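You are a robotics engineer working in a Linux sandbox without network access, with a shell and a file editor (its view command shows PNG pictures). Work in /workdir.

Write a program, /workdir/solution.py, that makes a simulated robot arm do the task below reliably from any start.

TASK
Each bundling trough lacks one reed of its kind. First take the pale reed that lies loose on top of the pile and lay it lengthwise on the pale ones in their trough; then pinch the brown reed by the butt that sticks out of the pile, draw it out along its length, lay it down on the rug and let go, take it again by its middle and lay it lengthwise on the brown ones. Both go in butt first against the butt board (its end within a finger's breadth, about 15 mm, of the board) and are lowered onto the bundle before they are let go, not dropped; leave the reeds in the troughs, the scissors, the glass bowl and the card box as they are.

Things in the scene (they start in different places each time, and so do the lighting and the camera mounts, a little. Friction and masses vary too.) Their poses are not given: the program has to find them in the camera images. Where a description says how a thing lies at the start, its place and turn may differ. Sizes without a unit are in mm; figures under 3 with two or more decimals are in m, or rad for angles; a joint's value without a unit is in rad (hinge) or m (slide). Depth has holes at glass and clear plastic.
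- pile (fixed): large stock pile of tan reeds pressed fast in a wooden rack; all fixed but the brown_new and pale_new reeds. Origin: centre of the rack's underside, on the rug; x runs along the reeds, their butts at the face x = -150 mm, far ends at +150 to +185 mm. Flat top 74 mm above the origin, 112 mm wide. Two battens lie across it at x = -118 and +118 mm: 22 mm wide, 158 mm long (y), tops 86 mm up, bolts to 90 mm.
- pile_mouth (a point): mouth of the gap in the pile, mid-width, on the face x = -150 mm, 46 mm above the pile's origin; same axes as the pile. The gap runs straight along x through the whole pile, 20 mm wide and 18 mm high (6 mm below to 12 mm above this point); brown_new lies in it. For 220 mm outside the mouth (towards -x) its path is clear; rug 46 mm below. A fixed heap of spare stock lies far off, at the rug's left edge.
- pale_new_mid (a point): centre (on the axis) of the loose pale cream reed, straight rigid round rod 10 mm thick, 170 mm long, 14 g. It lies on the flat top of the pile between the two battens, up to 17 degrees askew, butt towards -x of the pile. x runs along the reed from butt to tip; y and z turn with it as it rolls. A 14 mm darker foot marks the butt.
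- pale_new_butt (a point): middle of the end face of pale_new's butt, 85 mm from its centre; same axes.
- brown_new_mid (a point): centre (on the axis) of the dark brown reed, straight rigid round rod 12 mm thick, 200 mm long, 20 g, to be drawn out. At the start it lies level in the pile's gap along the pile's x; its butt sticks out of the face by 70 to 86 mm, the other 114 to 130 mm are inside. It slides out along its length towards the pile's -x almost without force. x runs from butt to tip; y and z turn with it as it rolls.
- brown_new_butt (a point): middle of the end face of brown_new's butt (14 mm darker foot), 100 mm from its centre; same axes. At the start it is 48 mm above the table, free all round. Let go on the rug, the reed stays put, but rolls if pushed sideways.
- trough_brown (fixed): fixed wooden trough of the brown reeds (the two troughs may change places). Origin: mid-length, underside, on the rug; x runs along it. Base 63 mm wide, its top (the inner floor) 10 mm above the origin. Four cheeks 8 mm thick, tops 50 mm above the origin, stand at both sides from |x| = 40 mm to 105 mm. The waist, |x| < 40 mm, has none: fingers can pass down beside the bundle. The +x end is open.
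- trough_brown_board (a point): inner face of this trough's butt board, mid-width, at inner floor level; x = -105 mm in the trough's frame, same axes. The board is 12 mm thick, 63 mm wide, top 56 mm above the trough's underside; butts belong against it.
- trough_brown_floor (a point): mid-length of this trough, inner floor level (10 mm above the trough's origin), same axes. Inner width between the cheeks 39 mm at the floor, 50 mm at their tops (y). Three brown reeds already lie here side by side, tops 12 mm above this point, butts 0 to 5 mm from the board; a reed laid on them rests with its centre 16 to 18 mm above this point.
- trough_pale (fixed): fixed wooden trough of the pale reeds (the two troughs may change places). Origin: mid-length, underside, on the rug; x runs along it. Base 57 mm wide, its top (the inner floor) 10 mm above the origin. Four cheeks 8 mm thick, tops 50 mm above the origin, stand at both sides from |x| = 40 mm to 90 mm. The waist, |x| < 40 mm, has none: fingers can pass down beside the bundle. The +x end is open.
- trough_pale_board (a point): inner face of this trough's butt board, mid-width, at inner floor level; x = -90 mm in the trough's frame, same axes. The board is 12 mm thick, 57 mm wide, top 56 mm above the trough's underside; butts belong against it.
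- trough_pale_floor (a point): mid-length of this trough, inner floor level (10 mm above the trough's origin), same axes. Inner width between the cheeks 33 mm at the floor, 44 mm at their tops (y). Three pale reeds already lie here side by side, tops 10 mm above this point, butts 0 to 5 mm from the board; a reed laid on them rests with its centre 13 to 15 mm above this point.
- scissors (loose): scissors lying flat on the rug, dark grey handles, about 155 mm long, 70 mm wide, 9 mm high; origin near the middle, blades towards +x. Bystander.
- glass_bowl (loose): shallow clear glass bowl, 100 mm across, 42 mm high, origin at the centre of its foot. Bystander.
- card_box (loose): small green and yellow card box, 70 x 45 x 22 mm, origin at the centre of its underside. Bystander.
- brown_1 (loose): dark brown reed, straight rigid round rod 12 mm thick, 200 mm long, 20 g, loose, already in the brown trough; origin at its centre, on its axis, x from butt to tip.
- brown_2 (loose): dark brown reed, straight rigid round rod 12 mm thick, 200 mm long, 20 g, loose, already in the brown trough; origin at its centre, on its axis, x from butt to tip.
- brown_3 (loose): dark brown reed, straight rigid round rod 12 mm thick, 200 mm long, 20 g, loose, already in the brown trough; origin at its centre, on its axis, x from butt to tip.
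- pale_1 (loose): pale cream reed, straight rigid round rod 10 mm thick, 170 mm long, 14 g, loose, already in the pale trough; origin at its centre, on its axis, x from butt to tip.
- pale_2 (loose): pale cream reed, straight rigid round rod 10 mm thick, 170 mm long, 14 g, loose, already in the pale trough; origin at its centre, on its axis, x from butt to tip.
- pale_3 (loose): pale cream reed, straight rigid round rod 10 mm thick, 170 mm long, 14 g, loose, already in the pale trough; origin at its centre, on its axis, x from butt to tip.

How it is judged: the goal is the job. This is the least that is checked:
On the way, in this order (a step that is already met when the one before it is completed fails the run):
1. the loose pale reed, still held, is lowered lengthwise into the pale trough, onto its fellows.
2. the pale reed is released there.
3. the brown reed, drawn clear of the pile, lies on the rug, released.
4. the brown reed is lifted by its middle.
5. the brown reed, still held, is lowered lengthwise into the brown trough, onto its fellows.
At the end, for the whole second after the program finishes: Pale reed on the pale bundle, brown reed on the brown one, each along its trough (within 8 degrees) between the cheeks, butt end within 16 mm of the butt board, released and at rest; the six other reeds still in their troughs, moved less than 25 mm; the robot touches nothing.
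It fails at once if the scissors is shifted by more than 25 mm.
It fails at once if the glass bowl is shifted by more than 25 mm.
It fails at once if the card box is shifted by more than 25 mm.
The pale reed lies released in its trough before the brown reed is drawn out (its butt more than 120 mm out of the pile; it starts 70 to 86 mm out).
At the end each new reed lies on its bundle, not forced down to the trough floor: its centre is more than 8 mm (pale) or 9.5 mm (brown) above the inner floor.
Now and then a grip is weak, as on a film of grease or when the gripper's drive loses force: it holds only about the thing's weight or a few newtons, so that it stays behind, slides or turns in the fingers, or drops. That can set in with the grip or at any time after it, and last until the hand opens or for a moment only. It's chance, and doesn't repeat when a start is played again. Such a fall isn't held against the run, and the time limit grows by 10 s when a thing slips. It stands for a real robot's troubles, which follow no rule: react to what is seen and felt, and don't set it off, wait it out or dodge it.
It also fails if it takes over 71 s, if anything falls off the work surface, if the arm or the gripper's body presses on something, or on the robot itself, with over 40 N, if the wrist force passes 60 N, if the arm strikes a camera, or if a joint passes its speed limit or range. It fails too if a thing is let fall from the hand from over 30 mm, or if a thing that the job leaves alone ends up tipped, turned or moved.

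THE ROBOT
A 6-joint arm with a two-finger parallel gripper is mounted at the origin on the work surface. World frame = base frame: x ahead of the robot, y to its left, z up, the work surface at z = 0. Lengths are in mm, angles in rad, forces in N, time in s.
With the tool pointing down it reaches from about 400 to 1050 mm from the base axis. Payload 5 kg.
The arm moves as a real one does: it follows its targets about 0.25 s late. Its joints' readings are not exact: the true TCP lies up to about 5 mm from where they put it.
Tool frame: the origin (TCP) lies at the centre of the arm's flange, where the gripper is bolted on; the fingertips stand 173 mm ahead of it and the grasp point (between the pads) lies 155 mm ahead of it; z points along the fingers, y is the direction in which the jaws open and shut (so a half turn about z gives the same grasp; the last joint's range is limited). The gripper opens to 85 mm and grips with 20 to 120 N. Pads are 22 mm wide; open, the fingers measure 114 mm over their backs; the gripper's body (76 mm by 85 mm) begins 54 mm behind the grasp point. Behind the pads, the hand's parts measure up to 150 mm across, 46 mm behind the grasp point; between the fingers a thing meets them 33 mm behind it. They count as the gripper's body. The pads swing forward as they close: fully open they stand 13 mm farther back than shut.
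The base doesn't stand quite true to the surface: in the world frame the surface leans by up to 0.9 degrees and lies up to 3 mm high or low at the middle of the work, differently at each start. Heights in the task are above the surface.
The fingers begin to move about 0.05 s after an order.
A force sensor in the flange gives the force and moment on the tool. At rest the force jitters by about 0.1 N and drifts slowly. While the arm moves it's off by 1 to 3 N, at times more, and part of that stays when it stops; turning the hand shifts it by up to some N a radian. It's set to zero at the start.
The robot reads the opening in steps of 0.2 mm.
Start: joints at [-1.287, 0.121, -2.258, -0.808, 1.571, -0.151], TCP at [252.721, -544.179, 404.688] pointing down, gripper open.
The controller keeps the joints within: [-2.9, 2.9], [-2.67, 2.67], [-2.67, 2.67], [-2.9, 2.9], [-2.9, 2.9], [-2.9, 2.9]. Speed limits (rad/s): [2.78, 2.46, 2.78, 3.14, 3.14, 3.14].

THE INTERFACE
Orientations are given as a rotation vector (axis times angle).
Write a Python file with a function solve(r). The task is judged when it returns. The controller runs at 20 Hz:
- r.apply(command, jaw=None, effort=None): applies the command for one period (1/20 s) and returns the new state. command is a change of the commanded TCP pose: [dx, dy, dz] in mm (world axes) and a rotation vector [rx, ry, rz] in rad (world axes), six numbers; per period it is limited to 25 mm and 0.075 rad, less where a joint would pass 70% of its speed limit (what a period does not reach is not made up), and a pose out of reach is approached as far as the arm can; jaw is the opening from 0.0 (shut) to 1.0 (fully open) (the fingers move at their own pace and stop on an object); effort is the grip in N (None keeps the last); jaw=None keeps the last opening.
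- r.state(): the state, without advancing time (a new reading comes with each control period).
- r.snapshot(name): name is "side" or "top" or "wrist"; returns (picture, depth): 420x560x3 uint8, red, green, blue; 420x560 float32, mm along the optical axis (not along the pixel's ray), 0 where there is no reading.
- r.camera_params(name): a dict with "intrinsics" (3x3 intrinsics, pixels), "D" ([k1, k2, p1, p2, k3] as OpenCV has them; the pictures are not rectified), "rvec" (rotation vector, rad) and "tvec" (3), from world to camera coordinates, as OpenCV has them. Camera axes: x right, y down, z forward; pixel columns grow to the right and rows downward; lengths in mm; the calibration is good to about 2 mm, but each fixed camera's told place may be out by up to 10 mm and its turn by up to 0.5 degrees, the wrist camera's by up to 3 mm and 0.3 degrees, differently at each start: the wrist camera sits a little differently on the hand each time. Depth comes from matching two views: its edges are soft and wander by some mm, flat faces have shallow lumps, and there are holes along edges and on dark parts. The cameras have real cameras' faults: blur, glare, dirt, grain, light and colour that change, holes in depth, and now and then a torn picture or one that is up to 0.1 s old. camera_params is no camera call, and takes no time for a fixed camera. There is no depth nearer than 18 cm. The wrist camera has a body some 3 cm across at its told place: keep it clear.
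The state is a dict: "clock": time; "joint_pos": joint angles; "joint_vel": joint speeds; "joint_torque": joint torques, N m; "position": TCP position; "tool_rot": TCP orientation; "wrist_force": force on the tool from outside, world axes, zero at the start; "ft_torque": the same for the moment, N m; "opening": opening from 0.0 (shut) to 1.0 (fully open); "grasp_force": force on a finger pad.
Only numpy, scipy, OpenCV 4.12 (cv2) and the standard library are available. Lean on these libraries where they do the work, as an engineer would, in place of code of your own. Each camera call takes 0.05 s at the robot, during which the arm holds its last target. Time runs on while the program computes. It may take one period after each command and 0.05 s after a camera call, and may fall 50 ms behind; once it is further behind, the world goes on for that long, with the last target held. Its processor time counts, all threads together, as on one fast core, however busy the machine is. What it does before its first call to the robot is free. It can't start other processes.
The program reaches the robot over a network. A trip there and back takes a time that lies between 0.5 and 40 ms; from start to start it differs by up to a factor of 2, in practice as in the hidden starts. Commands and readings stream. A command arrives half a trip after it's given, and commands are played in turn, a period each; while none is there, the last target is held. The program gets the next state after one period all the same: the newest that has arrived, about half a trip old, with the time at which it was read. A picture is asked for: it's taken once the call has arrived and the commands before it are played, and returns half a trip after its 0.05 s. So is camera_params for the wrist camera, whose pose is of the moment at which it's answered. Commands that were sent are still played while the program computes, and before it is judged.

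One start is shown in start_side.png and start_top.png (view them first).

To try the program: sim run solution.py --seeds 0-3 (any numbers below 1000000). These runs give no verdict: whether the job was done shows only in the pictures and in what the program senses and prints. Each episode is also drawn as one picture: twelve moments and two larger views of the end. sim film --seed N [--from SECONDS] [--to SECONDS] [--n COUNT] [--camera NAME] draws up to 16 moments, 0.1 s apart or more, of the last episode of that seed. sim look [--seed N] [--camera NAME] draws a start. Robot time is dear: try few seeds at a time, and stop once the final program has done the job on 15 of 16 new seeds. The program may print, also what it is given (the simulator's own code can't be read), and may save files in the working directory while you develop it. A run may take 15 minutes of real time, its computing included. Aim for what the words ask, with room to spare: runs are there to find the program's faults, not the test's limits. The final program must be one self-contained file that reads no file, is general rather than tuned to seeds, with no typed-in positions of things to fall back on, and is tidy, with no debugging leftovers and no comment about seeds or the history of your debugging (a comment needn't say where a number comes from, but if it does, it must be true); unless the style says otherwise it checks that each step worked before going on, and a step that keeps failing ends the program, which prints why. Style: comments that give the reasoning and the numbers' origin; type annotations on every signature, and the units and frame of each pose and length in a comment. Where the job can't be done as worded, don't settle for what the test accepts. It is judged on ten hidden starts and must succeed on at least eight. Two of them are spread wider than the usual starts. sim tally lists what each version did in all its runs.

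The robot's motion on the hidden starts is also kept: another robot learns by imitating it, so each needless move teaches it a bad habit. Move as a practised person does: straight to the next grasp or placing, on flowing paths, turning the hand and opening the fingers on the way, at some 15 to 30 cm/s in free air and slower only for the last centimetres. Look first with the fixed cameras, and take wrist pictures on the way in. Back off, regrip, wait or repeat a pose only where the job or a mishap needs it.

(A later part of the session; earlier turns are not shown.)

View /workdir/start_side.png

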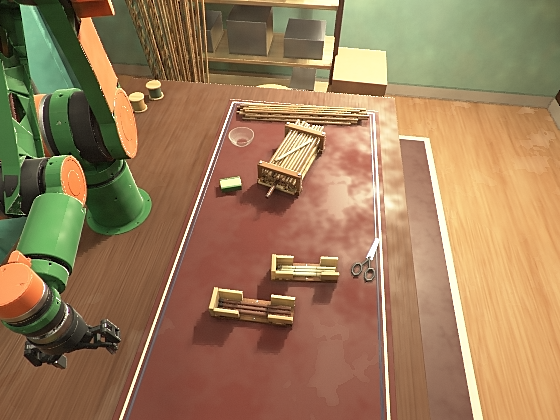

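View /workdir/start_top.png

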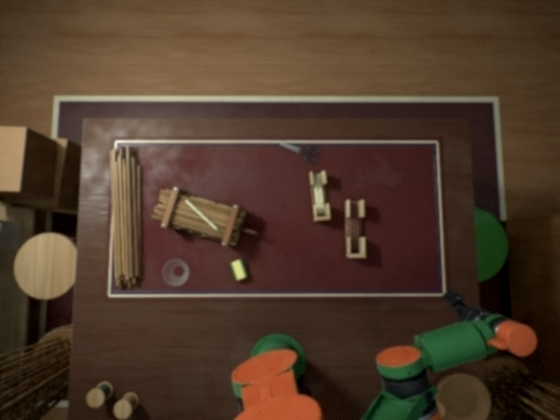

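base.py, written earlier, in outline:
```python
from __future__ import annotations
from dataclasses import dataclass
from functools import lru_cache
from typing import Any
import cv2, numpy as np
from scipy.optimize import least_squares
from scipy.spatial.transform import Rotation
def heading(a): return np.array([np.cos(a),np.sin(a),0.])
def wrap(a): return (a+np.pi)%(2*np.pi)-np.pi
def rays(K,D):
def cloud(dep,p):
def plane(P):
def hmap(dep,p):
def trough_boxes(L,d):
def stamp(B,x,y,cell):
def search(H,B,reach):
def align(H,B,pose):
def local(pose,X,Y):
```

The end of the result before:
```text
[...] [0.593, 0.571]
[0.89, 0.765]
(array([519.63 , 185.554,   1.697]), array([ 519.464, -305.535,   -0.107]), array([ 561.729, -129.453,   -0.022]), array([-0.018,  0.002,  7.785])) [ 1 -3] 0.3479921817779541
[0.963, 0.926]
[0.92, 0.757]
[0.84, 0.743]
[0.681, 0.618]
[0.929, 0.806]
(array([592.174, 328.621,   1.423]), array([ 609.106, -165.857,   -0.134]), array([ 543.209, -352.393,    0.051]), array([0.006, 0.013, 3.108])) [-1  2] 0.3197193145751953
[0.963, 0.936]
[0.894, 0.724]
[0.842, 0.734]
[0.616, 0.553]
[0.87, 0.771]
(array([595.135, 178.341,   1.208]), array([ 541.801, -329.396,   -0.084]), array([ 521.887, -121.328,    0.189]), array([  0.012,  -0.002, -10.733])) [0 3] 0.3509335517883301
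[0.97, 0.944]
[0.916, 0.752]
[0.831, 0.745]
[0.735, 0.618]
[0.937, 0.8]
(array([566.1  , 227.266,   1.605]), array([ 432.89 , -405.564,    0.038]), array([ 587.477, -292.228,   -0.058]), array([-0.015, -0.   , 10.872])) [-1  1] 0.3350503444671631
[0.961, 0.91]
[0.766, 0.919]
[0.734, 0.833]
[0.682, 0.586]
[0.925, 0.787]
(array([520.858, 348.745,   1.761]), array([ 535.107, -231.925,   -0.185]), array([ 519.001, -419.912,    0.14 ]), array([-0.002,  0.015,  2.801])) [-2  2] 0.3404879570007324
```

```bash
cd /workdir; cat > rec.py <<'E'

import pickle as _pk
class Rec:
    def __init__(s,r): s.r=r; s.log=[]; s.shots=[]
    def apply(s,c,jaw=None,effort=None):
        st=s.r.apply(c,jaw=jaw,effort=effort); s.log.append((np.array(c),jaw,st)); return st
    def state(s): return s.r.state()
    def snapshot(s,n):
        a=s.r.state(); o=s.r.snapshot(n); s.shots.append(dict(name=n,im=o[0],dep=o[1],before=a,after=s.r.state(),k=len(s.log))); return o
    def camera_params(s,n):
        p=s.r.camera_params(n); s.shots.append(dict(name=n,p=p,after=s.r.state())); return p
_solve=solve
def solve(r):
    R=Rec(r); key=int(abs(r.camera_params('top')['tvec'][0])*1000)
    try: _solve(R)
    finally:
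        _pk.dump((R.log,R.shots,globals().get('DBG')),open('/workdir/data/r%d.pkl'%key,'wb')); print('saved',key)
E
cat > ex.py <<'E'
class Arm:
    def __init__(s,r):
        s.r=r; st=r.state(); M=Rotation.from_rotvec(st['tool_rot']).as_matrix()
        s.q=np.r_[st['position']+M[:,2]*173,200*np.arctan2(M[1,0],M[0,0])]; s.v=np.zeros(4); s.st=st
    def pose(s,q):
        R=Rotation.from_euler('ZX',[q[3]/200,np.pi]); return q[:3]-R.apply([0,0,173]),R
    def step(s,v,jaw=None):
        p0,R0=s.pose(s.q); s.q=s.q+v*.05; s.v=v; p1,R1=s.pose(s.q)
        s.st=s.r.apply(np.r_[p1-p0,(R1*R0.inv()).as_rotvec()],jaw=jaw)
    def go(s,p,yaw,speed=250,jaw=None):
        g=np.r_[p,yaw*200]
        while True:
            e=g-s.q; d=np.linalg.norm(e)
            if d<.01: s.v*=0; return
            w=e/d*min(speed,np.sqrt(2*600*d+225)-15,d/.05); dv=w-s.v
            s.step(s.v+dv*min(1,45/max(np.linalg.norm(dv),1e-6)),jaw)
    def wait(s,n,jaw=None):
        for _ in range(n): s.step(np.zeros(4),jaw)
def solve(r):
    d={}
    for n in('top','side'): d[n]=[r.snapshot(n)]; d[n+'_p']=r.camera_params(n)
    pile,tp,tb,pl,H,_=survey(d); print(pile,tp,tb,pl)
    a=Arm(r)
    def at(p,x,y,z): return np.r_[p[:2]+x*heading(p[2])[:2]+y*heading(p[2]+np.pi/2)[:2],z]
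    def shot(n=8): a.wait(n); r.snapshot('wrist'); r.camera_params('wrist')
    a.go(at(pile,-30,0,200),pile[2],jaw=.35); shot()
    a.go(at(pile,0,0,145),pile[2]); shot()
    a.go(at(pile,0,35,100),pile[2],jaw=0); a.wait(6)
    f0=a.st['wrist_force'][2]
    for i in range(60):
        a.step(np.array([0,0,-20.,0]))
        if a.st['wrist_force'][2]-f0>4: break
    z=a.st['position'][2]-173; print('touch',z,a.q[2]); a.step(np.array([0,0,(z+1.5-a.q[2])/.05,0])); a.wait(8)
    a.go(at(pile,0,35,130),pile[2]); a.go(at(pile,-205,0,130),pile[2],jaw=.35); shot()
    a.go(at(tp,0,0,130),tp[2]); shot()
    a.go(at(tp,0,0,90),tp[2]); shot()
    a.go(at(tb,0,0,110),tb[2]); shot()
E
cat base.py ex.py rec.py > dev.py; sim run dev.py --seeds 2-3
```

```text
seed 2: stopped at 8.52 s: the force at the wrist passed 60 N (8.52 s, 0.1 s of it while the program computed)
  peaks (forces smoothed over 0.04 s; joint_speed as a share of its limit): {'wrist_N': 68.64, 'joint_speed': 0.18}
  printed:
    [0.964, 0.923]
    [0.916, 0.752]
    [0.842, 0.75]
    [0.656, 0.622]
    [0.922, 0.792]
    [592.07502375 328.23086831   1.42612958] [ 6.07374495e+02 -1.65488837e+02 -1.32913267e-01] [ 5.43920957e+02 -3.52628833e+02  5.85708122e-02] [0.0060226  0.01270054 2.68138521]
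    touch 77.3024112089054 72.0
    saved 31328
seed 3: stopped at 8.21 s: the force at the wrist passed 60 N (8.21 s, 0.11 s of it while the program computed)
  peaks (forces smoothed over 0.04 s; joint_speed as a share of its limit): {'wrist_N': 63.18, 'joint_speed': 0.18}
  printed:
    [0.965, 0.936]
    [0.912, 0.759]
    [0.836, 0.751]
    [0.665, 0.58]
    [0.906, 0.8]
    [595.8956331  177.60126361   1.21088376] [ 5.43017740e+02 -3.29895214e+02 -8.05482530e-02] [ 5.22454781e+02 -1.22064565e+02  1.76346038e-01] [ 1.27797418e-02 -2.32990681e-03 -1.09383009e+01]
    touch 72.98253687261402 67.0
    saved 13625
seed 2 drawn, picture: /workdir/pics/film_8_2.png
seed 3 drawn, picture: /workdir/pics/film_8_3.png
2 run
```

```bash
cd /workdir; cat > t2.py <<'E'
import pickle,numpy as np,cv2
np.set_printoptions(precision=2,suppress=True,linewidth=200)
o=[]
for k in(31328,13625):
    log,shots,_=pickle.load(open(f'data/r{k}.pkl','rb')); c=np.array([252.7,-544.15,404.6])
    for i,(u,j,s) in enumerate(log):
        c=c+u[:3]
        if i>len(log)-(60 if k==31328 else 12) or (i%4==0 and k==31328): print(i,round(s['clock'],3),c,s['position'],s['wrist_force'],s['ft_torque'],round(s['opening'],3),s['grasp_force'])
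    for s in shots:
        print(s['name'],s.get('before',{}).get('clock'),s['after']['clock'])
        if s['name']=='wrist' and 'im' in s: o.append(np.hstack([s['im'][...,::-1],cv2.applyColorMap(((s['dep']-170)*1.2).clip(0,255).astype(np.uint8),cv2.COLORMAP_TURBO)]))
cv2.imwrite('pics/a.png',np.vstack(o))
E
python3 t2.py
```

View /workdir/pics/a.png

```text
0 0.275 [ 253.42 -542.33  404.53] [ 252.73 -544.19  404.52] [-0.25  0.05  0.15] [ 0.   -0.01 -0.01] 1.001 0.0
4 0.475 [ 263.55 -516.86  403.58] [ 253.77 -542.65  405.04] [ 0.17 -0.37  0.09] [-0.05  0.01 -0.  ] 0.705 0.0
8 0.675 [ 279.63 -476.43  402.07] [ 262.24 -520.93  403.01] [-0.16 -0.26 -1.12] [-0.02  0.01  0.01] 0.359 0.0
12 0.875 [ 295.7  -435.99  400.55] [ 277.04 -483.81  403.25] [ 1.23 -0.93  0.5 ] [ 0.01  0.01 -0.  ] 0.349 0.0
16 1.075 [ 311.78 -395.56  399.04] [ 292.88 -444.39  402.17] [-0.13 -0.94  0.66] [-0.01  0.02 -0.01] 0.349 0.0
20 1.275 [ 327.85 -355.13  397.53] [ 308.82 -404.11  400.54] [-0.48 -0.93  0.58] [ 0.   -0.01 -0.01] 0.349 0.0
24 1.475 [ 343.93 -314.69  396.02] [ 324.82 -363.78  399.35] [ 0.28  0.32 -1.8 ] [ 0.01 -0.01  0.01] 0.349 0.0
28 1.675 [ 360.   -274.26  394.5 ] [ 340.76 -323.38  397.78] [ 0.15  0.84 -0.29] [-0.    0.02 -0.01] 0.349 0.0
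32 1.875 [ 376.08 -233.83  392.99] [ 356.7  -283.    396.25] [0.04 0.01 0.82] [0.   0.02 0.01] 0.349 0.0
36 2.075 [ 392.15 -193.4   391.48] [ 372.63 -242.64  394.75] [ 0.26  1.08 -1.  ] [-0.   -0.01  0.  ] 0.349 0.0
40 2.275 [ 408.23 -152.96  389.97] [ 388.55 -202.31  393.22] [ 0.46  1.2  -0.24] [-0.02  0.   -0.01] 0.349 0.0
44 2.475 [ 424.3  -112.53  388.46] [ 404.37 -161.95  391.58] [-1.1   0.97 -0.9 ] [ 0.    0.   -0.01] 0.349 0.0
48 2.675 [440.38 -72.1  386.94] [ 419.49 -121.25  389.59] [-1.22  1.9  -0.63] [-0.02 -0.01  0.  ] 0.349 0.0
52 2.875 [456.45 -31.67 385.43] [435.13 -80.96 387.64] [-1.33  2.18 -0.6 ] [-0.01 -0.   -0.  ] 0.349 0.0
56 3.075 [472.53   8.77 383.92] [451.05 -40.8  386.27] [-0.7   1.73 -0.34] [-0.02 -0.01  0.01] 0.349 0.0
60 3.275 [488.61  49.2  382.41] [466.92  -0.61 384.81] [-1.07  2.02 -1.22] [-0.02 -0.01 -0.  ] 0.349 0.0
64 3.475 [504.68  89.63 380.89] [482.85  39.6  383.38] [-2.05  2.13 -0.07] [-0.02 -0.01  0.  ] 0.349 0.0
68 3.675 [520.76 130.06 379.38] [498.8   79.84 381.97] [-1.87  0.84  0.35] [-0.02 -0.    0.01] 0.349 0.0
72 3.875 [536.83 170.5  377.87] [514.79 120.12 380.58] [-2.05  2.43  0.9 ] [-0.01 -0.02  0.01] 0.349 0.0
76 4.075 [552.91 210.93 376.36] [530.85 160.43 379.43] [-0.61  1.78 -0.36] [-0.03 -0.02  0.01] 0.349 0.0
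80 4.275 [568.98 251.36 374.84] [546.91 200.78 378.16] [-1.79  2.36  0.94] [-0.01 -0.03 -0.  ] 0.349 0.0
84 4.475 [582.16 284.52 373.6 ] [562.9  241.   376.76] [-3.02  2.98  0.73] [-0.01 -0.02  0.01] 0.349 0.0
88 4.675 [587.63 298.27 373.09] [576.41 275.17 375.  ] [-2.37  2.12  0.93] [ 0.03 -0.04  0.  ] 0.349 0.0
92 4.875 [587.74 298.54 373.08] [584.52 292.56 373.66] [-1.93  1.83  0.15] [ 0.01 -0.04  0.01] 0.349 0.0
96 5.075 [587.74 298.54 373.08] [586.67 296.38 373.63] [-2.72  2.2  -0.26] [-0.01 -0.02  0.02] 0.349 0.0
100 5.35 [588.67 304.93 361.23] [587.59 298.04 373.43] [-3.43  1.96  0.49] [-0.04 -0.03  0.  ] 0.349 0.0
103 5.5 [590.6  318.2  336.65] [588.29 301.68 369.26] [-3.68  1.51  0.94] [-0.06 -0.02  0.02] 0.349 0.0
104 5.55 [591.1  321.64 330.28] [588.8  304.35 365.17] [-3.14  1.6   1.36] [-0.04 -0.03  0.02] 0.349 0.0
105 5.6 [591.5  324.36 325.23] [589.39 307.65 359.11] [-2.6   2.61  1.15] [-0.04 -0.03  0.02] 0.349 0.0
106 5.65 [591.79 326.38 321.5 ] [589.94 311.21 351.58] [-2.67  2.51  0.1 ] [-0.02 -0.02  0.01] 0.349 0.0
107 5.7 [591.98 327.68 319.09] [590.39 314.73 343.45] [-1.96  2.16  0.75] [-0.01 -0.03  0.03] 0.349 0.0
108 5.75 [592.06 328.22 318.08] [590.73 317.95 335.63] [-2.63  1.95 -0.39] [ 0.   -0.04  0.02] 0.349 0.0
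109 5.8 [592.06 328.22 318.08] [590.97 320.75 328.82] [-2.64  2.2  -0.48] [-0.01 -0.03  0.02] 0.349 0.0
110 5.85 [592.06 328.22 318.08] [591.15 323.   323.59] [-2.85  1.93 -0.45] [ 0.01 -0.03  0.01] 0.349 0.0
111 5.9 [592.06 328.22 318.08] [591.31 324.67 320.21] [-3.12  2.67 -0.33] [-0.01 -0.04  0.03] 0.349 0.0
112 5.95 [592.06 328.22 318.08] [591.48 325.81 318.66] [-2.85  2.52 -0.67] [-0.01 -0.04  0.02] 0.349 0.0
113 6.0 [592.06 328.22 318.08] [591.66 326.54 318.58] [-2.77  2.26 -0.28] [-0.01 -0.04  0.03] 0.349 0.0
114 6.05 [592.06 328.22 318.08] [591.85 327.   319.39] [-3.48  2.52  0.53] [-0.01 -0.02  0.03] 0.349 0.0
115 6.1 [592.06 328.22 318.08] [592.01 327.3  320.16] [-2.71  2.64 -0.17] [-0.01 -0.02  0.03] 0.349 0.0
116 6.15 [592.06 328.22 318.08] [592.13 327.5  320.62] [-2.6   2.54 -0.06] [-0.01 -0.03  0.02] 0.349 0.0
117 6.275 [590.69 328.42 316.3 ] [592.23 327.78 321.  ] [-2.26  1.75 -0.21] [-0.01 -0.02  0.02] 0.349 0.0
118 6.325 [587.96 328.82 312.75] [592.22 327.87 320.72] [-2.09  1.57 -0.23] [-0.01 -0.02  0.02] 0.296 0.0
119 6.375 [583.86 329.42 307.42] [592.18 328.02 320.32] [-2.48  1.9  -0.43] [-0.01 -0.01  0.01] 0.208 0.0
120 6.425 [578.39 330.21 300.32] [592.05 328.36 319.92] [-2.2   1.82  0.04] [-0.03 -0.04  0.03] 0.121 0.0
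121 6.475 [572.65 331.05 292.86] [591.27 328.81 318.85] [-2.46  2.15  0.38] [-0.03 -0.05  0.01] 0.034 0.0
122 6.525 [567.82 331.75 286.58] [589.3  329.28 316.31] [-1.68  1.51  0.49] [-0.03 -0.06  0.02] 0.0 0.0
123 6.575 [563.9  332.32 281.49] [585.98 329.76 311.91] [-1.42  2.08  0.01] [-0.03 -0.06  0.01] 0.0 0.0
124 6.625 [560.89 332.76 277.58] [581.61 330.24 305.85] [-2.52  1.6   0.82] [-0.03 -0.04  0.02] 0.0 0.0
125 6.675 [558.79 333.07 274.85] [576.87 330.72 299.02] [-2.68  1.92 -0.62] [-0.02 -0.01  0.02] 0.0 0.0
126 6.725 [557.61 333.24 273.31] [572.3  331.21 292.29] [-1.93  3.59 -0.42] [-0.02  0.    0.03] 0.0 0.0
127 6.775 [557.43 333.27 273.08] [568.25 331.69 286.28] [-2.41  2.59 -0.4 ] [-0.01 -0.01  0.02] 0.0 0.0
128 6.825 [557.43 333.27 273.08] [564.91 332.12 281.31] [-2.24  2.39  0.48] [-0.01 -0.01  0.02] 0.0 0.0
129 6.875 [557.43 333.27 273.08] [562.4  332.48 277.62] [-2.36  2.32  0.79] [-0.02 -0.01  0.04] 0.0 0.0
130 6.925 [557.43 333.27 273.08] [560.74 332.76 275.34] [-2.62  2.3   0.03] [-0.01 -0.01  0.03] 0.0 0.0
131 6.975 [557.43 333.27 273.08] [559.77 332.97 274.34] [-2.96  2.07 -0.01] [-0.03 -0.02  0.02] 0.0 0.0
132 7.025 [557.43 333.27 273.08] [559.28 333.13 274.3 ] [-2.57  2.34  0.23] [-0.02 -0.02  0.01] 0.0 0.0
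133 7.075 [557.43 333.27 273.08] [559.03 333.23 274.67] [-2.55  2.03  0.03] [-0.01 -0.02  0.  ] 0.0 0.0
134 7.125 [557.43 333.27 272.08] [558.84 333.27 274.92] [-2.64  2.11  0.33] [-0.02 -0.03  0.01] 0.0 0.0
135 7.175 [557.43 333.27 271.08] [558.65 333.27 275.02] [-2.71  2.46  0.28] [-0.02 -0.02  0.03] 0.0 0.0
136 7.225 [557.43 333.27 270.08] [558.46 333.25 275.05] [-3.17  2.24  0.27] [-0.03 -0.03  0.02] 0.0 0.0
137 7.275 [557.43 333.27 269.08] [558.29 333.25 274.88] [-3.12  1.89  1.1 ] [-0.02 -0.03  0.03] 0.0 0.0
138 7.325 [557.43 333.27 268.08] [558.14 333.25 274.34] [-3.23  2.38  0.43] [-0.02 -0.03  0.03] 0.0 0.0
139 7.375 [557.43 333.27 267.08] [558.   333.25 273.4 ] [-2.8   2.92  0.47] [-0.02 -0.01  0.03] 0.0 0.0
140 7.425 [557.43 333.27 266.08] [557.88 333.25 272.14] [-2.72  1.96  0.1 ] [-0.03 -0.03  0.03] 0.0 0.0
141 7.475 [557.43 333.27 265.08] [557.75 333.23 270.7 ] [-2.96  2.12  0.35] [-0.02 -0.03  0.02] 0.0 0.0
142 7.525 [557.43 333.27 264.08] [557.63 333.21 269.23] [-2.29  2.17  0.81] [-0.02 -0.03  0.01] 0.0 0.0
143 7.575 [557.43 333.27 263.08] [557.52 333.19 267.84] [-2.47  2.17  0.51] [-0.02 -0.02  0.01] 0.0 0.0
144 7.625 [557.43 333.27 262.08] [557.42 333.16 266.61] [-2.81  2.09  0.26] [-0.02 -0.05  0.03] 0.0 0.0
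145 7.675 [557.43 333.27 261.08] [557.34 333.14 265.52] [-2.38  1.78 -0.16] [-0.02 -0.02  0.02] 0.0 0.0
146 7.725 [557.43 333.27 260.08] [557.27 333.13 264.54] [-2.49  1.88 -0.56] [-0.01 -0.02  0.04] 0.0 0.0
147 7.775 [557.43 333.27 259.08] [557.21 333.11 263.61] [-2.8   2.97 -0.16] [-0.02 -0.03  0.03] 0.0 0.0
148 7.825 [557.43 333.27 258.08] [557.15 333.1  262.69] [-3.02  2.25  0.26] [-0.02 -0.02  0.03] 0.0 0.0
149 7.875 [557.43 333.27 257.08] [557.08 333.07 261.71] [-2.83  1.91  0.18] [-0.02 -0.03  0.02] 0.0 0.0
150 7.925 [557.43 333.27 256.08] [557.   333.04 260.7 ] [-2.77  1.99  0.23] [-0.01 -0.03  0.02] 0.0 0.0
151 7.975 [557.43 333.27 255.08] [556.91 333.01 259.63] [-2.71  1.92  0.75] [-0.02 -0.03  0.02] 0.0 0.0
152 8.025 [557.43 333.27 254.08] [556.83 332.98 258.53] [-2.45  2.05  0.63] [-0.02 -0.02  0.02] 0.0 0.0
153 8.075 [557.43 333.27 253.08] [556.84 332.98 257.5 ] [-2.96  2.78  1.31] [-0.03 -0.02  0.03] 0.0 0.0
154 8.125 [557.43 333.27 252.08] [556.95 333.02 256.58] [-2.62  2.56  1.24] [-0.03 -0.04  0.03] 0.0 0.0
155 8.175 [557.43 333.27 251.08] [557.1  333.09 255.71] [-2.91  2.01  0.31] [-0.02 -0.03  0.02] 0.0 0.0
156 8.225 [557.43 333.27 250.08] [557.23 333.15 254.84] [-3.05  1.94  0.16] [-0.01 -0.01  0.02] 0.0 0.0
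157 8.275 [557.43 333.27 249.08] [557.33 333.19 253.95] [-3.06  2.01  0.37] [-0.02 -0.04  0.01] 0.0 0.0
158 8.325 [557.43 333.27 248.08] [557.38 333.21 253.01] [-2.58  2.34  0.04] [-0.01 -0.02  0.02] 0.0 0.0
159 8.375 [557.43 333.27 247.08] [557.39 333.22 252.04] [-2.98  2.31  0.22] [-0.02 -0.04  0.03] 0.0 0.0
160 8.425 [557.43 333.27 246.08] [557.39 333.22 251.06] [-1.83  1.9   0.45] [-0.01 -0.02  0.01] 0.0 0.0
161 8.475 [557.43 333.27 245.08] [557.48 333.24 250.3 ] [-16.17  -7.72  33.85] [-1.86  2.9   0.04] -0.0 16.36654562316835
top 0.0 0.0583
top None 0.0583
side 0.0583 0.125
side None 0.125
wrist 5.125 5.1833
wrist None 5.2
wrist 6.15 6.2083
wrist None 6.225
145 7.692 [563.14 189.85 250.15] [563.01 189.8  255.18] [-2.76 -1.49 -0.32] [-0.01  0.03  0.01] 0.0 0.0
146 7.742 [563.14 189.85 249.15] [563.08 189.81 254.24] [-2.85 -1.81 -0.46] [-0.03  0.03  0.03] 0.0 0.0
147 7.792 [563.14 189.85 248.15] [563.1  189.81 253.27] [-3.12 -1.49 -0.59] [-0.03  0.03  0.02] 0.0 0.0
148 7.842 [563.14 189.85 247.15] [563.1  189.82 252.28] [-2.89 -1.73 -0.48] [-0.02  0.01  0.01] 0.0 0.0
149 7.892 [563.14 189.85 246.15] [563.1  189.81 251.3 ] [-2.98 -1.68 -0.33] [-0.03  0.04  0.01] 0.0 0.0
150 7.942 [563.14 189.85 245.15] [563.11 189.81 250.31] [-2.82 -1.61 -0.01] [-0.02  0.03  0.01] 0.0 0.0
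151 7.992 [563.14 189.85 244.15] [563.12 189.82 249.32] [-3.3  -1.23 -0.42] [-0.03  0.04  0.01] 0.0 0.0
152 8.042 [563.14 189.85 243.15] [563.14 189.82 248.34] [-2.8  -1.43  0.05] [-0.01  0.04  0.01] 0.0 0.0
153 8.092 [563.14 189.85 242.15] [563.15 189.82 247.35] [-2.89 -1.66 -0.2 ] [-0.03  0.04  0.01] 0.0 0.0
154 8.142 [563.14 189.85 241.15] [563.16 189.83 246.35] [-3.14 -1.71 -0.42] [-0.03  0.05  0.  ] 0.0 0.07192594079242554
155 8.192 [563.14 189.85 240.15] [563.31 189.84 245.98] [-48.41 -15.82  67.  ] [-2.59  9.    0.03] 0.0 34.28626375738531
top 0.0 0.0583
top None 0.0583
side 0.0583 0.125
side None 0.125
wrist 4.5833 4.6417
wrist None 4.6583
wrist 5.6083 5.675
wrist None 5.6917
```

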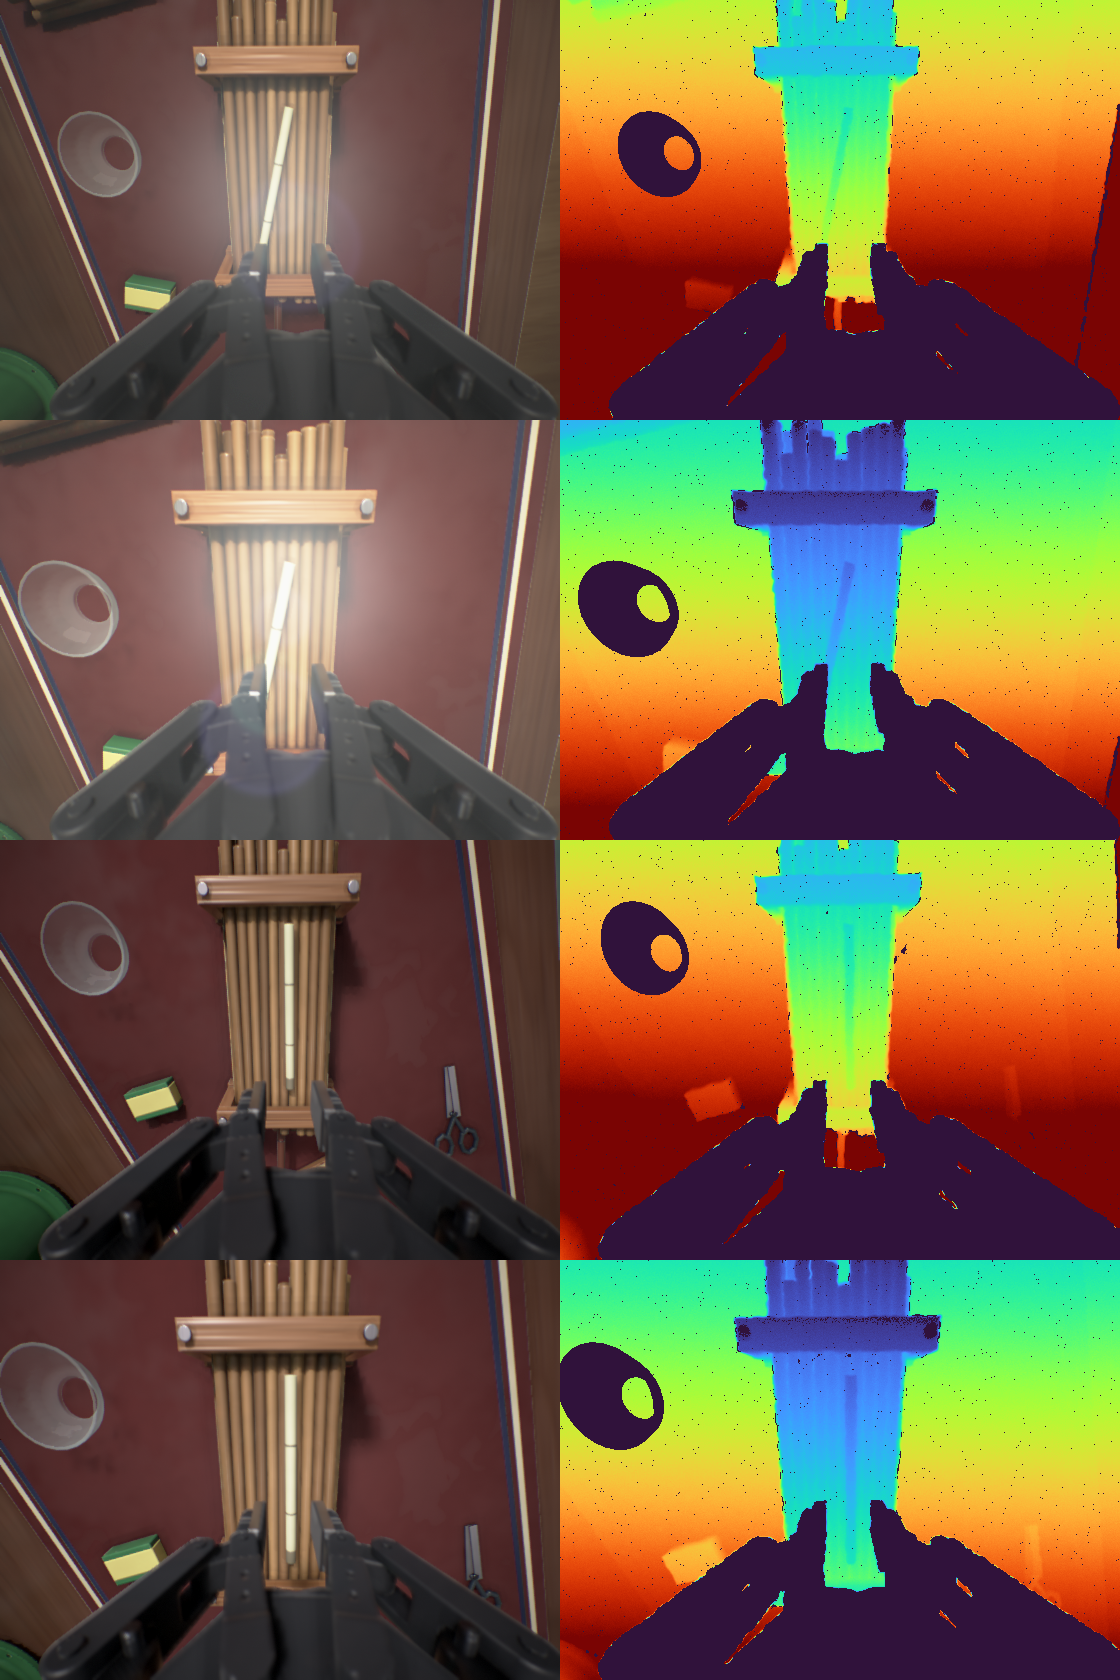

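```bash
cd /workdir; cat > t3.py <<'E'
from base import *
import pickle,glob
np.set_printoptions(precision=3,suppress=True,linewidth=200)
for k,pile,tz in((31328,np.array([592.07,328.23,1.426]),77.3),(13625,np.array([595.9,177.6,1.211]),73.2)):
    log,shots,_=pickle.load(open(f'data/r{k}.pkl','rb')); w=[s for s in shots if s['name']=='wrist']
    for a,b in zip(w[::2],w[1::2]):
        P=cloud(a['dep'],b['p'])[a['dep']>0]; x,y=local(pile,P[:,0],P[:,1]); c=plane(P[(abs(y)<220)&(abs(x)<200)]); h=P[:,2]-P[:,:2]@c[:2]-c[2]
        t=pile[:2]+35*heading(pile[2]+np.pi/2)[:2]
        m=(abs(x)<80)&(abs(y-38)<10)
        print(k,c,'rug',t@c[:2]+c[2],'top',np.percentile(h[m],[10,50,90]),'batten',np.median(h[(abs(x-118)<8)&(abs(y)<50)&(h>80)]),'touch-rug',tz-t@c[:2]-c[2], a['after']['position'],b['after']['position'])
o=[]
for f in sorted(glob.glob('data/g*.pkl')):
    d=pickle.load(open(f,'rb')); im,dep=d['wrist'][0]; im=(255*(im/255.)**.6).astype(np.uint8)[...,::-1]; 
    row=[]
    for u in(190,345):
        c=cv2.resize(im[230:300,u:u+50],None,fx=5,fy=5,interpolation=cv2.INTER_CUBIC)
        for (_,dd),col in zip(d['wrist'],((0,255,0),(255,0,0),(0,0,255))):
            m=cv2.resize((dd[230:300,u:u+50]==0).astype(np.uint8),None,fx=5,fy=5,interpolation=cv2.INTER_NEAREST)
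            cv2.drawContours(c,cv2.findContours(m,0,1)[0],-1,col,1)
        row.append(c)
    o.append(np.hstack(row))
cv2.imwrite('pics/a.png',np.vstack([np.hstack(o[:3]),np.hstack(o[3:])]))
E
python3 t3.py
```

View /workdir/pics/a.png

```text
31328 [ 0.005  0.007 -2.543] rug 2.4749659037324663 top [70.982 72.564 73.897] batten 85.50701162875563 touch-rug 74.82503409626753 [587.152 297.114 374.019] [587.22  297.212 374.04 ]
31328 [ 0.006  0.007 -2.847] rug 2.622992595923777 top [70.713 72.564 73.958] batten 85.6574036443283 touch-rug 74.67700740407622 [592.204 327.651 320.945] [592.216 327.686 321.   ]
13625 [ 0.011  0.    -6.03 ] rug 0.4756912814236012 top [71.075 72.618 73.891] batten 85.73535388356589 touch-rug 72.7243087185764 [584.762 148.122 374.143] [584.827 148.214 374.144]
13625 [ 0.012  0.    -6.346] rug 0.6067063721949033 top [71.075 72.691 73.936] batten 85.69456011191889 touch-rug 72.5932936278051 [595.935 176.954 321.012] [595.956 176.987 321.077]
```

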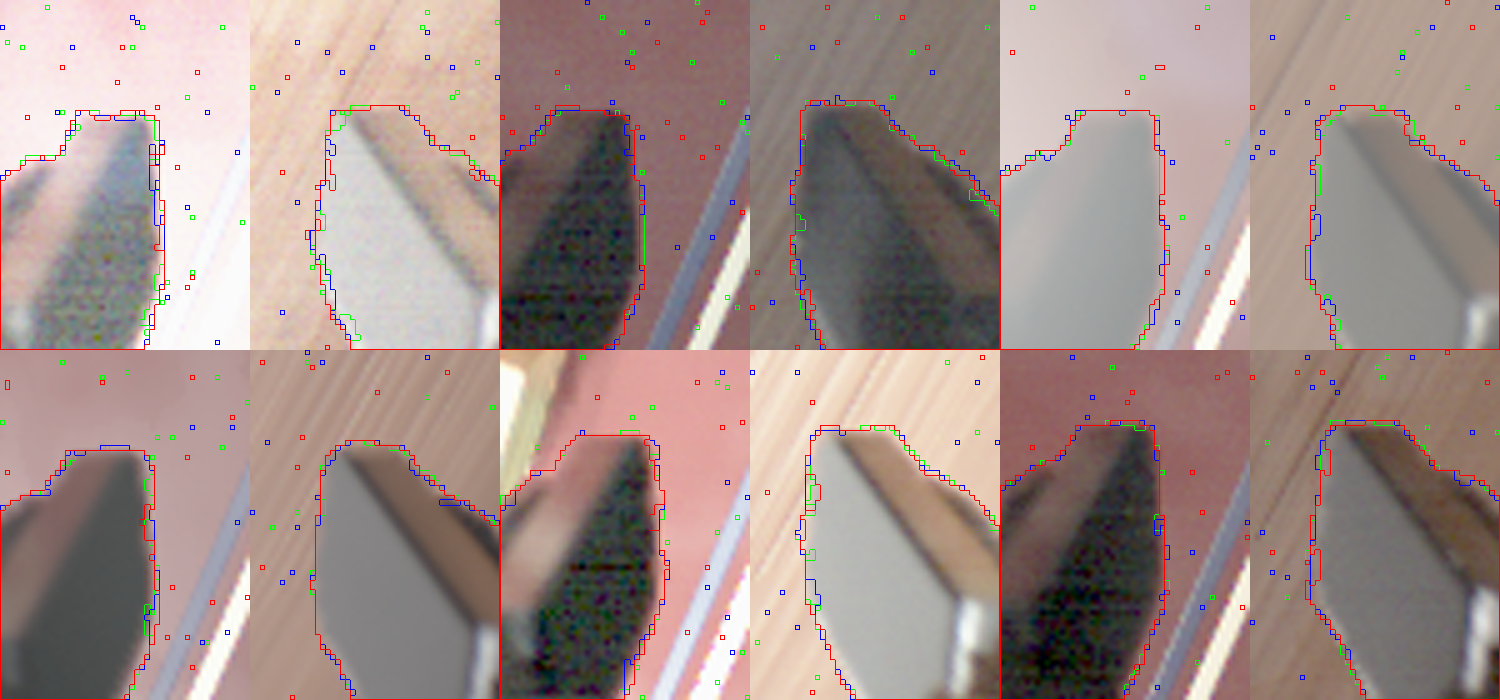

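```bash
cd /workdir; cat > t4.py <<'E'
from base import *
import pickle,glob
from scipy.ndimage import map_coordinates
np.set_printoptions(precision=2,suppress=True,linewidth=200)
for f in sorted(glob.glob('data/g*.pkl')):
    d=pickle.load(open(f,'rb')); p=d['wrist_p']; s=d['state']; T=Rotation.from_rotvec(s['tool_rot']).as_matrix()
    def proj(P): return cv2.projectPoints(P@T.T+s['position'],p['rvec'],p['tvec'],p['intrinsics'],p['D'])[0][:,0]
    for im,dep in d['wrist']:
        out=[];out2=[]
        hole=(dep==0).astype(np.float32); t=np.arange(-6,6.01,.1)
        for sg in(-1,1):
            for pts,n in((np.array([[x,sg*42.5,160] for x in np.linspace(-6,6,16)]),np.array([0,-sg,0])),(np.array([[11,sg*y,160] for y in np.linspace(44,48,8)]),np.array([1,0,0]))):
                uv=proj((pts[None]+t[:,None,None]*n).reshape(-1,3)).reshape(len(t),-1,2).astype(np.float32)
                h=cv2.remap(hole,uv[...,0],uv[...,1],1).mean(1); e0=t[0]+h.sum()*.1
                c=cv2.remap(im.astype(np.float32),uv[...,0],uv[...,1],cv2.INTER_CUBIC).mean(1); g=np.linalg.norm(np.gradient(cv2.GaussianBlur(c,(1,0),0,sigmaY=3),axis=0),axis=1)
                g[abs(t-e0+.5)>1.5]=0; w=np.maximum(g-.6*g.max(),0); out.append((w@t)/w.sum()); out2.append(e0)
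        print(f[5:7],np.array(out),np.array(out2),'sep',round(out[0]+out[2],2),round(out2[0]+out2[2],2))
E
python3 t4.py
```

```text
g0 [ 1.06 -4.45 -1.46 -3.73] [ 1.33 -4.12 -1.57 -4.45] sep -0.39 -0.24
g0 [ 1.07 -4.42 -1.57 -4.06] [ 1.31 -4.42 -1.54 -3.81] sep -0.5 -0.22
g0 [ 1.07 -4.49 -1.56 -3.73] [ 1.87 -4.06 -1.5  -3.93] sep -0.49 0.36
g1 [-1.61 -3.78  1.38 -3.31] [-0.95 -3.83  1.84 -2.85] sep -0.23 0.89
g1 [-1.56 -3.73  1.36 -3.3 ] [-1.1  -3.94  1.79 -2.42] sep -0.19 0.69
g1 [-1.59 -3.71  1.38 -3.28] [-1.02 -4.15  1.66 -2.61] sep -0.21 0.64
g2 [ 1.32 -3.71 -0.89 -4.39] [ 1.9  -3.46 -0.84 -3.52] sep 0.43 1.06
g2 [ 1.32 -3.72 -0.89 -4.38] [ 2.11 -3.46 -0.38 -3.23] sep 0.43 1.73
g2 [ 1.32 -3.71 -0.9  -4.38] [ 1.82 -3.64 -0.26 -3.2 ] sep 0.42 1.56
g3 [ 0.38 -2.45 -0.92 -2.36] [ 0.7  -2.15 -0.59 -1.52] sep -0.54 0.1
g3 [ 0.38 -2.44 -0.92 -2.36] [ 1.16 -1.75 -0.65 -1.93] sep -0.53 0.51
g3 [ 0.38 -2.44 -0.91 -2.35] [ 0.8  -2.17 -0.49 -1.47] sep -0.53 0.32
g4 [ 1.17 -0.68  0.19 -0.21] [ 2.13 -0.38  0.77  0.1 ] sep 1.37 2.9
g4 [ 1.16 -0.68  0.16 -0.21] [ 2.05 -0.44  1.21 -0.04] sep 1.31 3.26
g4 [ 1.19 -0.66  0.29 -0.21] [ 1.71 -0.36  0.53  0.19] sep 1.48 2.24
g5 [ 1.68  0.55 -1.29  0.48] [ 1.97  1.02 -0.18  1.26] sep 0.39 1.79
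g5 [ 1.66  0.54 -1.28  0.44] [ 2.12  0.99 -0.25  1.06] sep 0.38 1.87
g5 [ 1.67  0.61 -1.25  0.5 ] [ 2.17  1.08 -0.43  0.44] sep 0.42 1.74
```

```bash
cd /workdir; python3 - <<'E'
s=open('ex.py').read()
s=s[:s.index("    a.go(at(pile,-30")]+"""    a.go(at(tb,0,0,125),tb[2],jaw=.35); shot()
    a.go(at(tp,0,0,125),tp[2]); shot()
    a.go(at(pile,-215,0,130),pile[2]); shot()
"""
open('ex.py','w').write(s)
E
cat base.py ex.py rec.py > dev.py; sim run dev.py --seeds 0-1 | grep -v '\[0\.'; cat > t2.py <<'E'
import pickle,sys
from base import *
o=[]
for k in sys.argv[1:]:
    log,shots,_=pickle.load(open(f'data/r{k}.pkl','rb')); w=[s for s in shots if s['name']=='wrist']
    for a,b in zip(w[::2],w[1::2]):
        z=cloud(a['dep'],b['p'])[...,2]; h=cv2.applyColorMap(((z+10)*2.5).clip(0,255).astype(np.uint8),cv2.COLORMAP_TURBO); h[a['dep']==0]=0
        o.append(np.vstack([a['im'][:340,130:430,::-1],h[:340,130:430]]))
cv2.imwrite('pics/a.png',np.hstack(o))
E
python3 t2.py 18334 6606
```

View /workdir/pics/a.png

```text
seed 0: ran (7.97 s, 0.17 s of it while the program computed)
  peaks (forces smoothed over 0.04 s; joint_speed as a share of its limit): {'wrist_N': 0.85, 'joint_speed': 0.29}
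  printed:
    [493.17321757 248.1510473    1.65827915] [ 5.57401459e+02 -1.37451749e+02 -5.14741488e-02] [ 4.77429900e+02 -3.45434050e+02 -1.29687003e-01] [-7.45244478e-03  1.12731304e-02  8.25074619e+00]
    saved 18334
seed 1: ran (8.76 s, 0.12 s of it while the program computed)
  peaks (forces smoothed over 0.04 s; joint_speed as a share of its limit): {'wrist_N': 0.88, 'joint_speed': 0.23}
  printed:
    [519.99355454 186.52586243   1.69287044] [ 5.18823717e+02 -3.05209821e+02 -1.04183400e-01] [ 5.60857417e+02 -1.30198010e+02 -1.55643864e-02] [-1.69609839e-02  2.55591136e-03  7.13577734e+00]
    saved 6606
seed 0 drawn, picture: /workdir/pics/film_10_0.png
seed 1 drawn, picture: /workdir/pics/film_10_1.png
2 run
```

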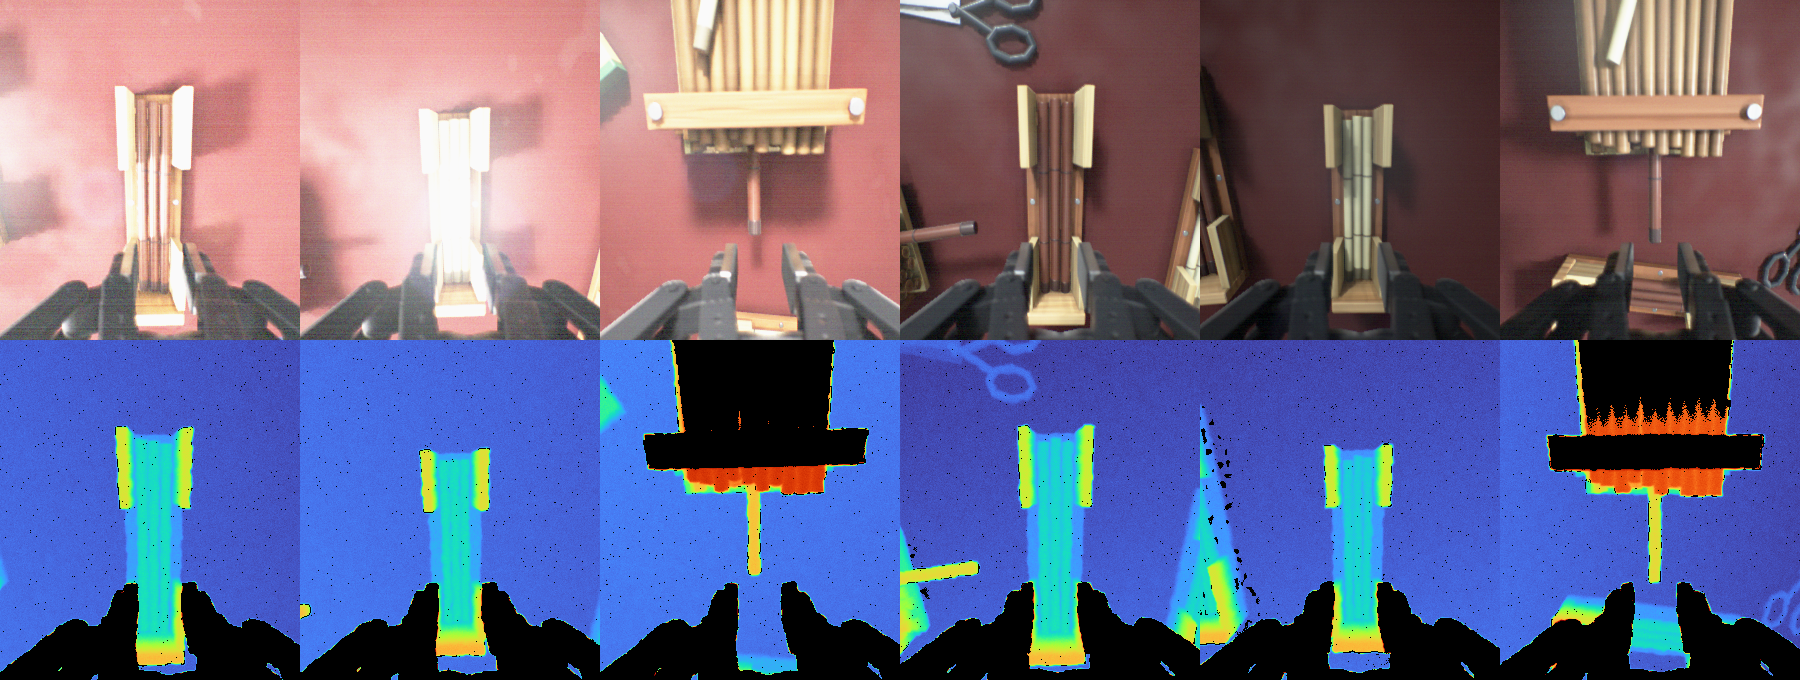

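```bash
cd /workdir; cat > t5.py <<'E'
import pickle,glob
from base import *
np.set_printoptions(precision=3,suppress=True,linewidth=200)
S=[s for f in glob.glob('data/r*.pkl') for _,_,s in pickle.load(open(f,'rb'))[0]]
q=np.array([s['joint_pos'] for s in S]); p=np.array([s['position'] for s in S])
rad=p[:,0]*np.cos(q[:,0])+p[:,1]*np.sin(q[:,0]); lat=-p[:,0]*np.sin(q[:,0])+p[:,1]*np.cos(q[:,0]); print(lat.mean(),lat.std(), q.min(0),q.max(0))
for sg in(1,-1):
  a=q[:,1];b=q[:,1]+sg*q[:,2]; A=np.c_[np.sin(a),np.cos(a),np.sin(b),np.cos(b),np.ones(len(a))]
  c=np.linalg.lstsq(A,np.c_[rad,p[:,2]],rcond=None); print(sg,c[0].T,c[1])
  if c[1].max()<1000:
    for a in np.arange(-.8,.8,.1):
      b=a-sg*2.67; r,z=np.array([np.sin(a),np.cos(a),np.sin(b),np.cos(b),1])@c[0]; print(round(a,1),round(np.hypot(r,lat.mean())),round(z))
o=[]
for f in sorted(glob.glob('data/g*.pkl')):
    d=pickle.load(open(f,'rb')); P=d['top_p']; X,Y=np.meshgrid(GX,GY)
    uv=cv2.projectPoints(np.dstack([X,Y,0*X]).reshape(-1,3),P['rvec'],P['tvec'],P['intrinsics'],P['D'])[0].reshape(*X.shape,2).astype(np.float32)
    im=cv2.GaussianBlur(cv2.remap(d['top'][0][0],uv[...,0],uv[...,1],1),(0,0),1).astype(np.float32)
    red=np.clip(255*(im[...,0]-im[...,1])/(im[...,0]+5),0,255).astype(np.uint8)
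    bg=cv2.medianBlur(red,41); m=red<.65*bg
    im=im.astype(np.uint8)[...,::-1].copy(); im2=im.copy(); im2[m]=(0,255,0); o.append(np.vstack([im,im2]))
cv2.imwrite('pics/a.png',np.hstack(o))
E
python3 t5.py
```

View /workdir/pics/a.png

```text
90.30018886453138 0.0007462696346037846 [-1.287 -0.285 -2.665 -1.303  1.571 -1.904] [ 0.399  0.597 -2.095 -0.808  1.571 -0.151]
1 [[-222.29   368.983 -139.777  337.454  319.487]
 [-474.084  317.418 -189.576  146.941   63.436]] [2384.452 2560.037]
-1 [[415.397  -0.707 413.344   0.189 258.416]
 [ -1.034 412.423   0.477 413.897 294.639]] [  8.161 160.489]
-0.8 366 461
-0.7 382 450
-0.6 397 438
-0.5 410 424
-0.4 422 409
-0.3 433 393
-0.2 442 375
-0.1 449 357
-0.0 454 339
0.1 458 319
0.2 460 300
0.3 460 281
0.4 458 261
0.5 454 242
0.6 448 224
0.7 441 206
```

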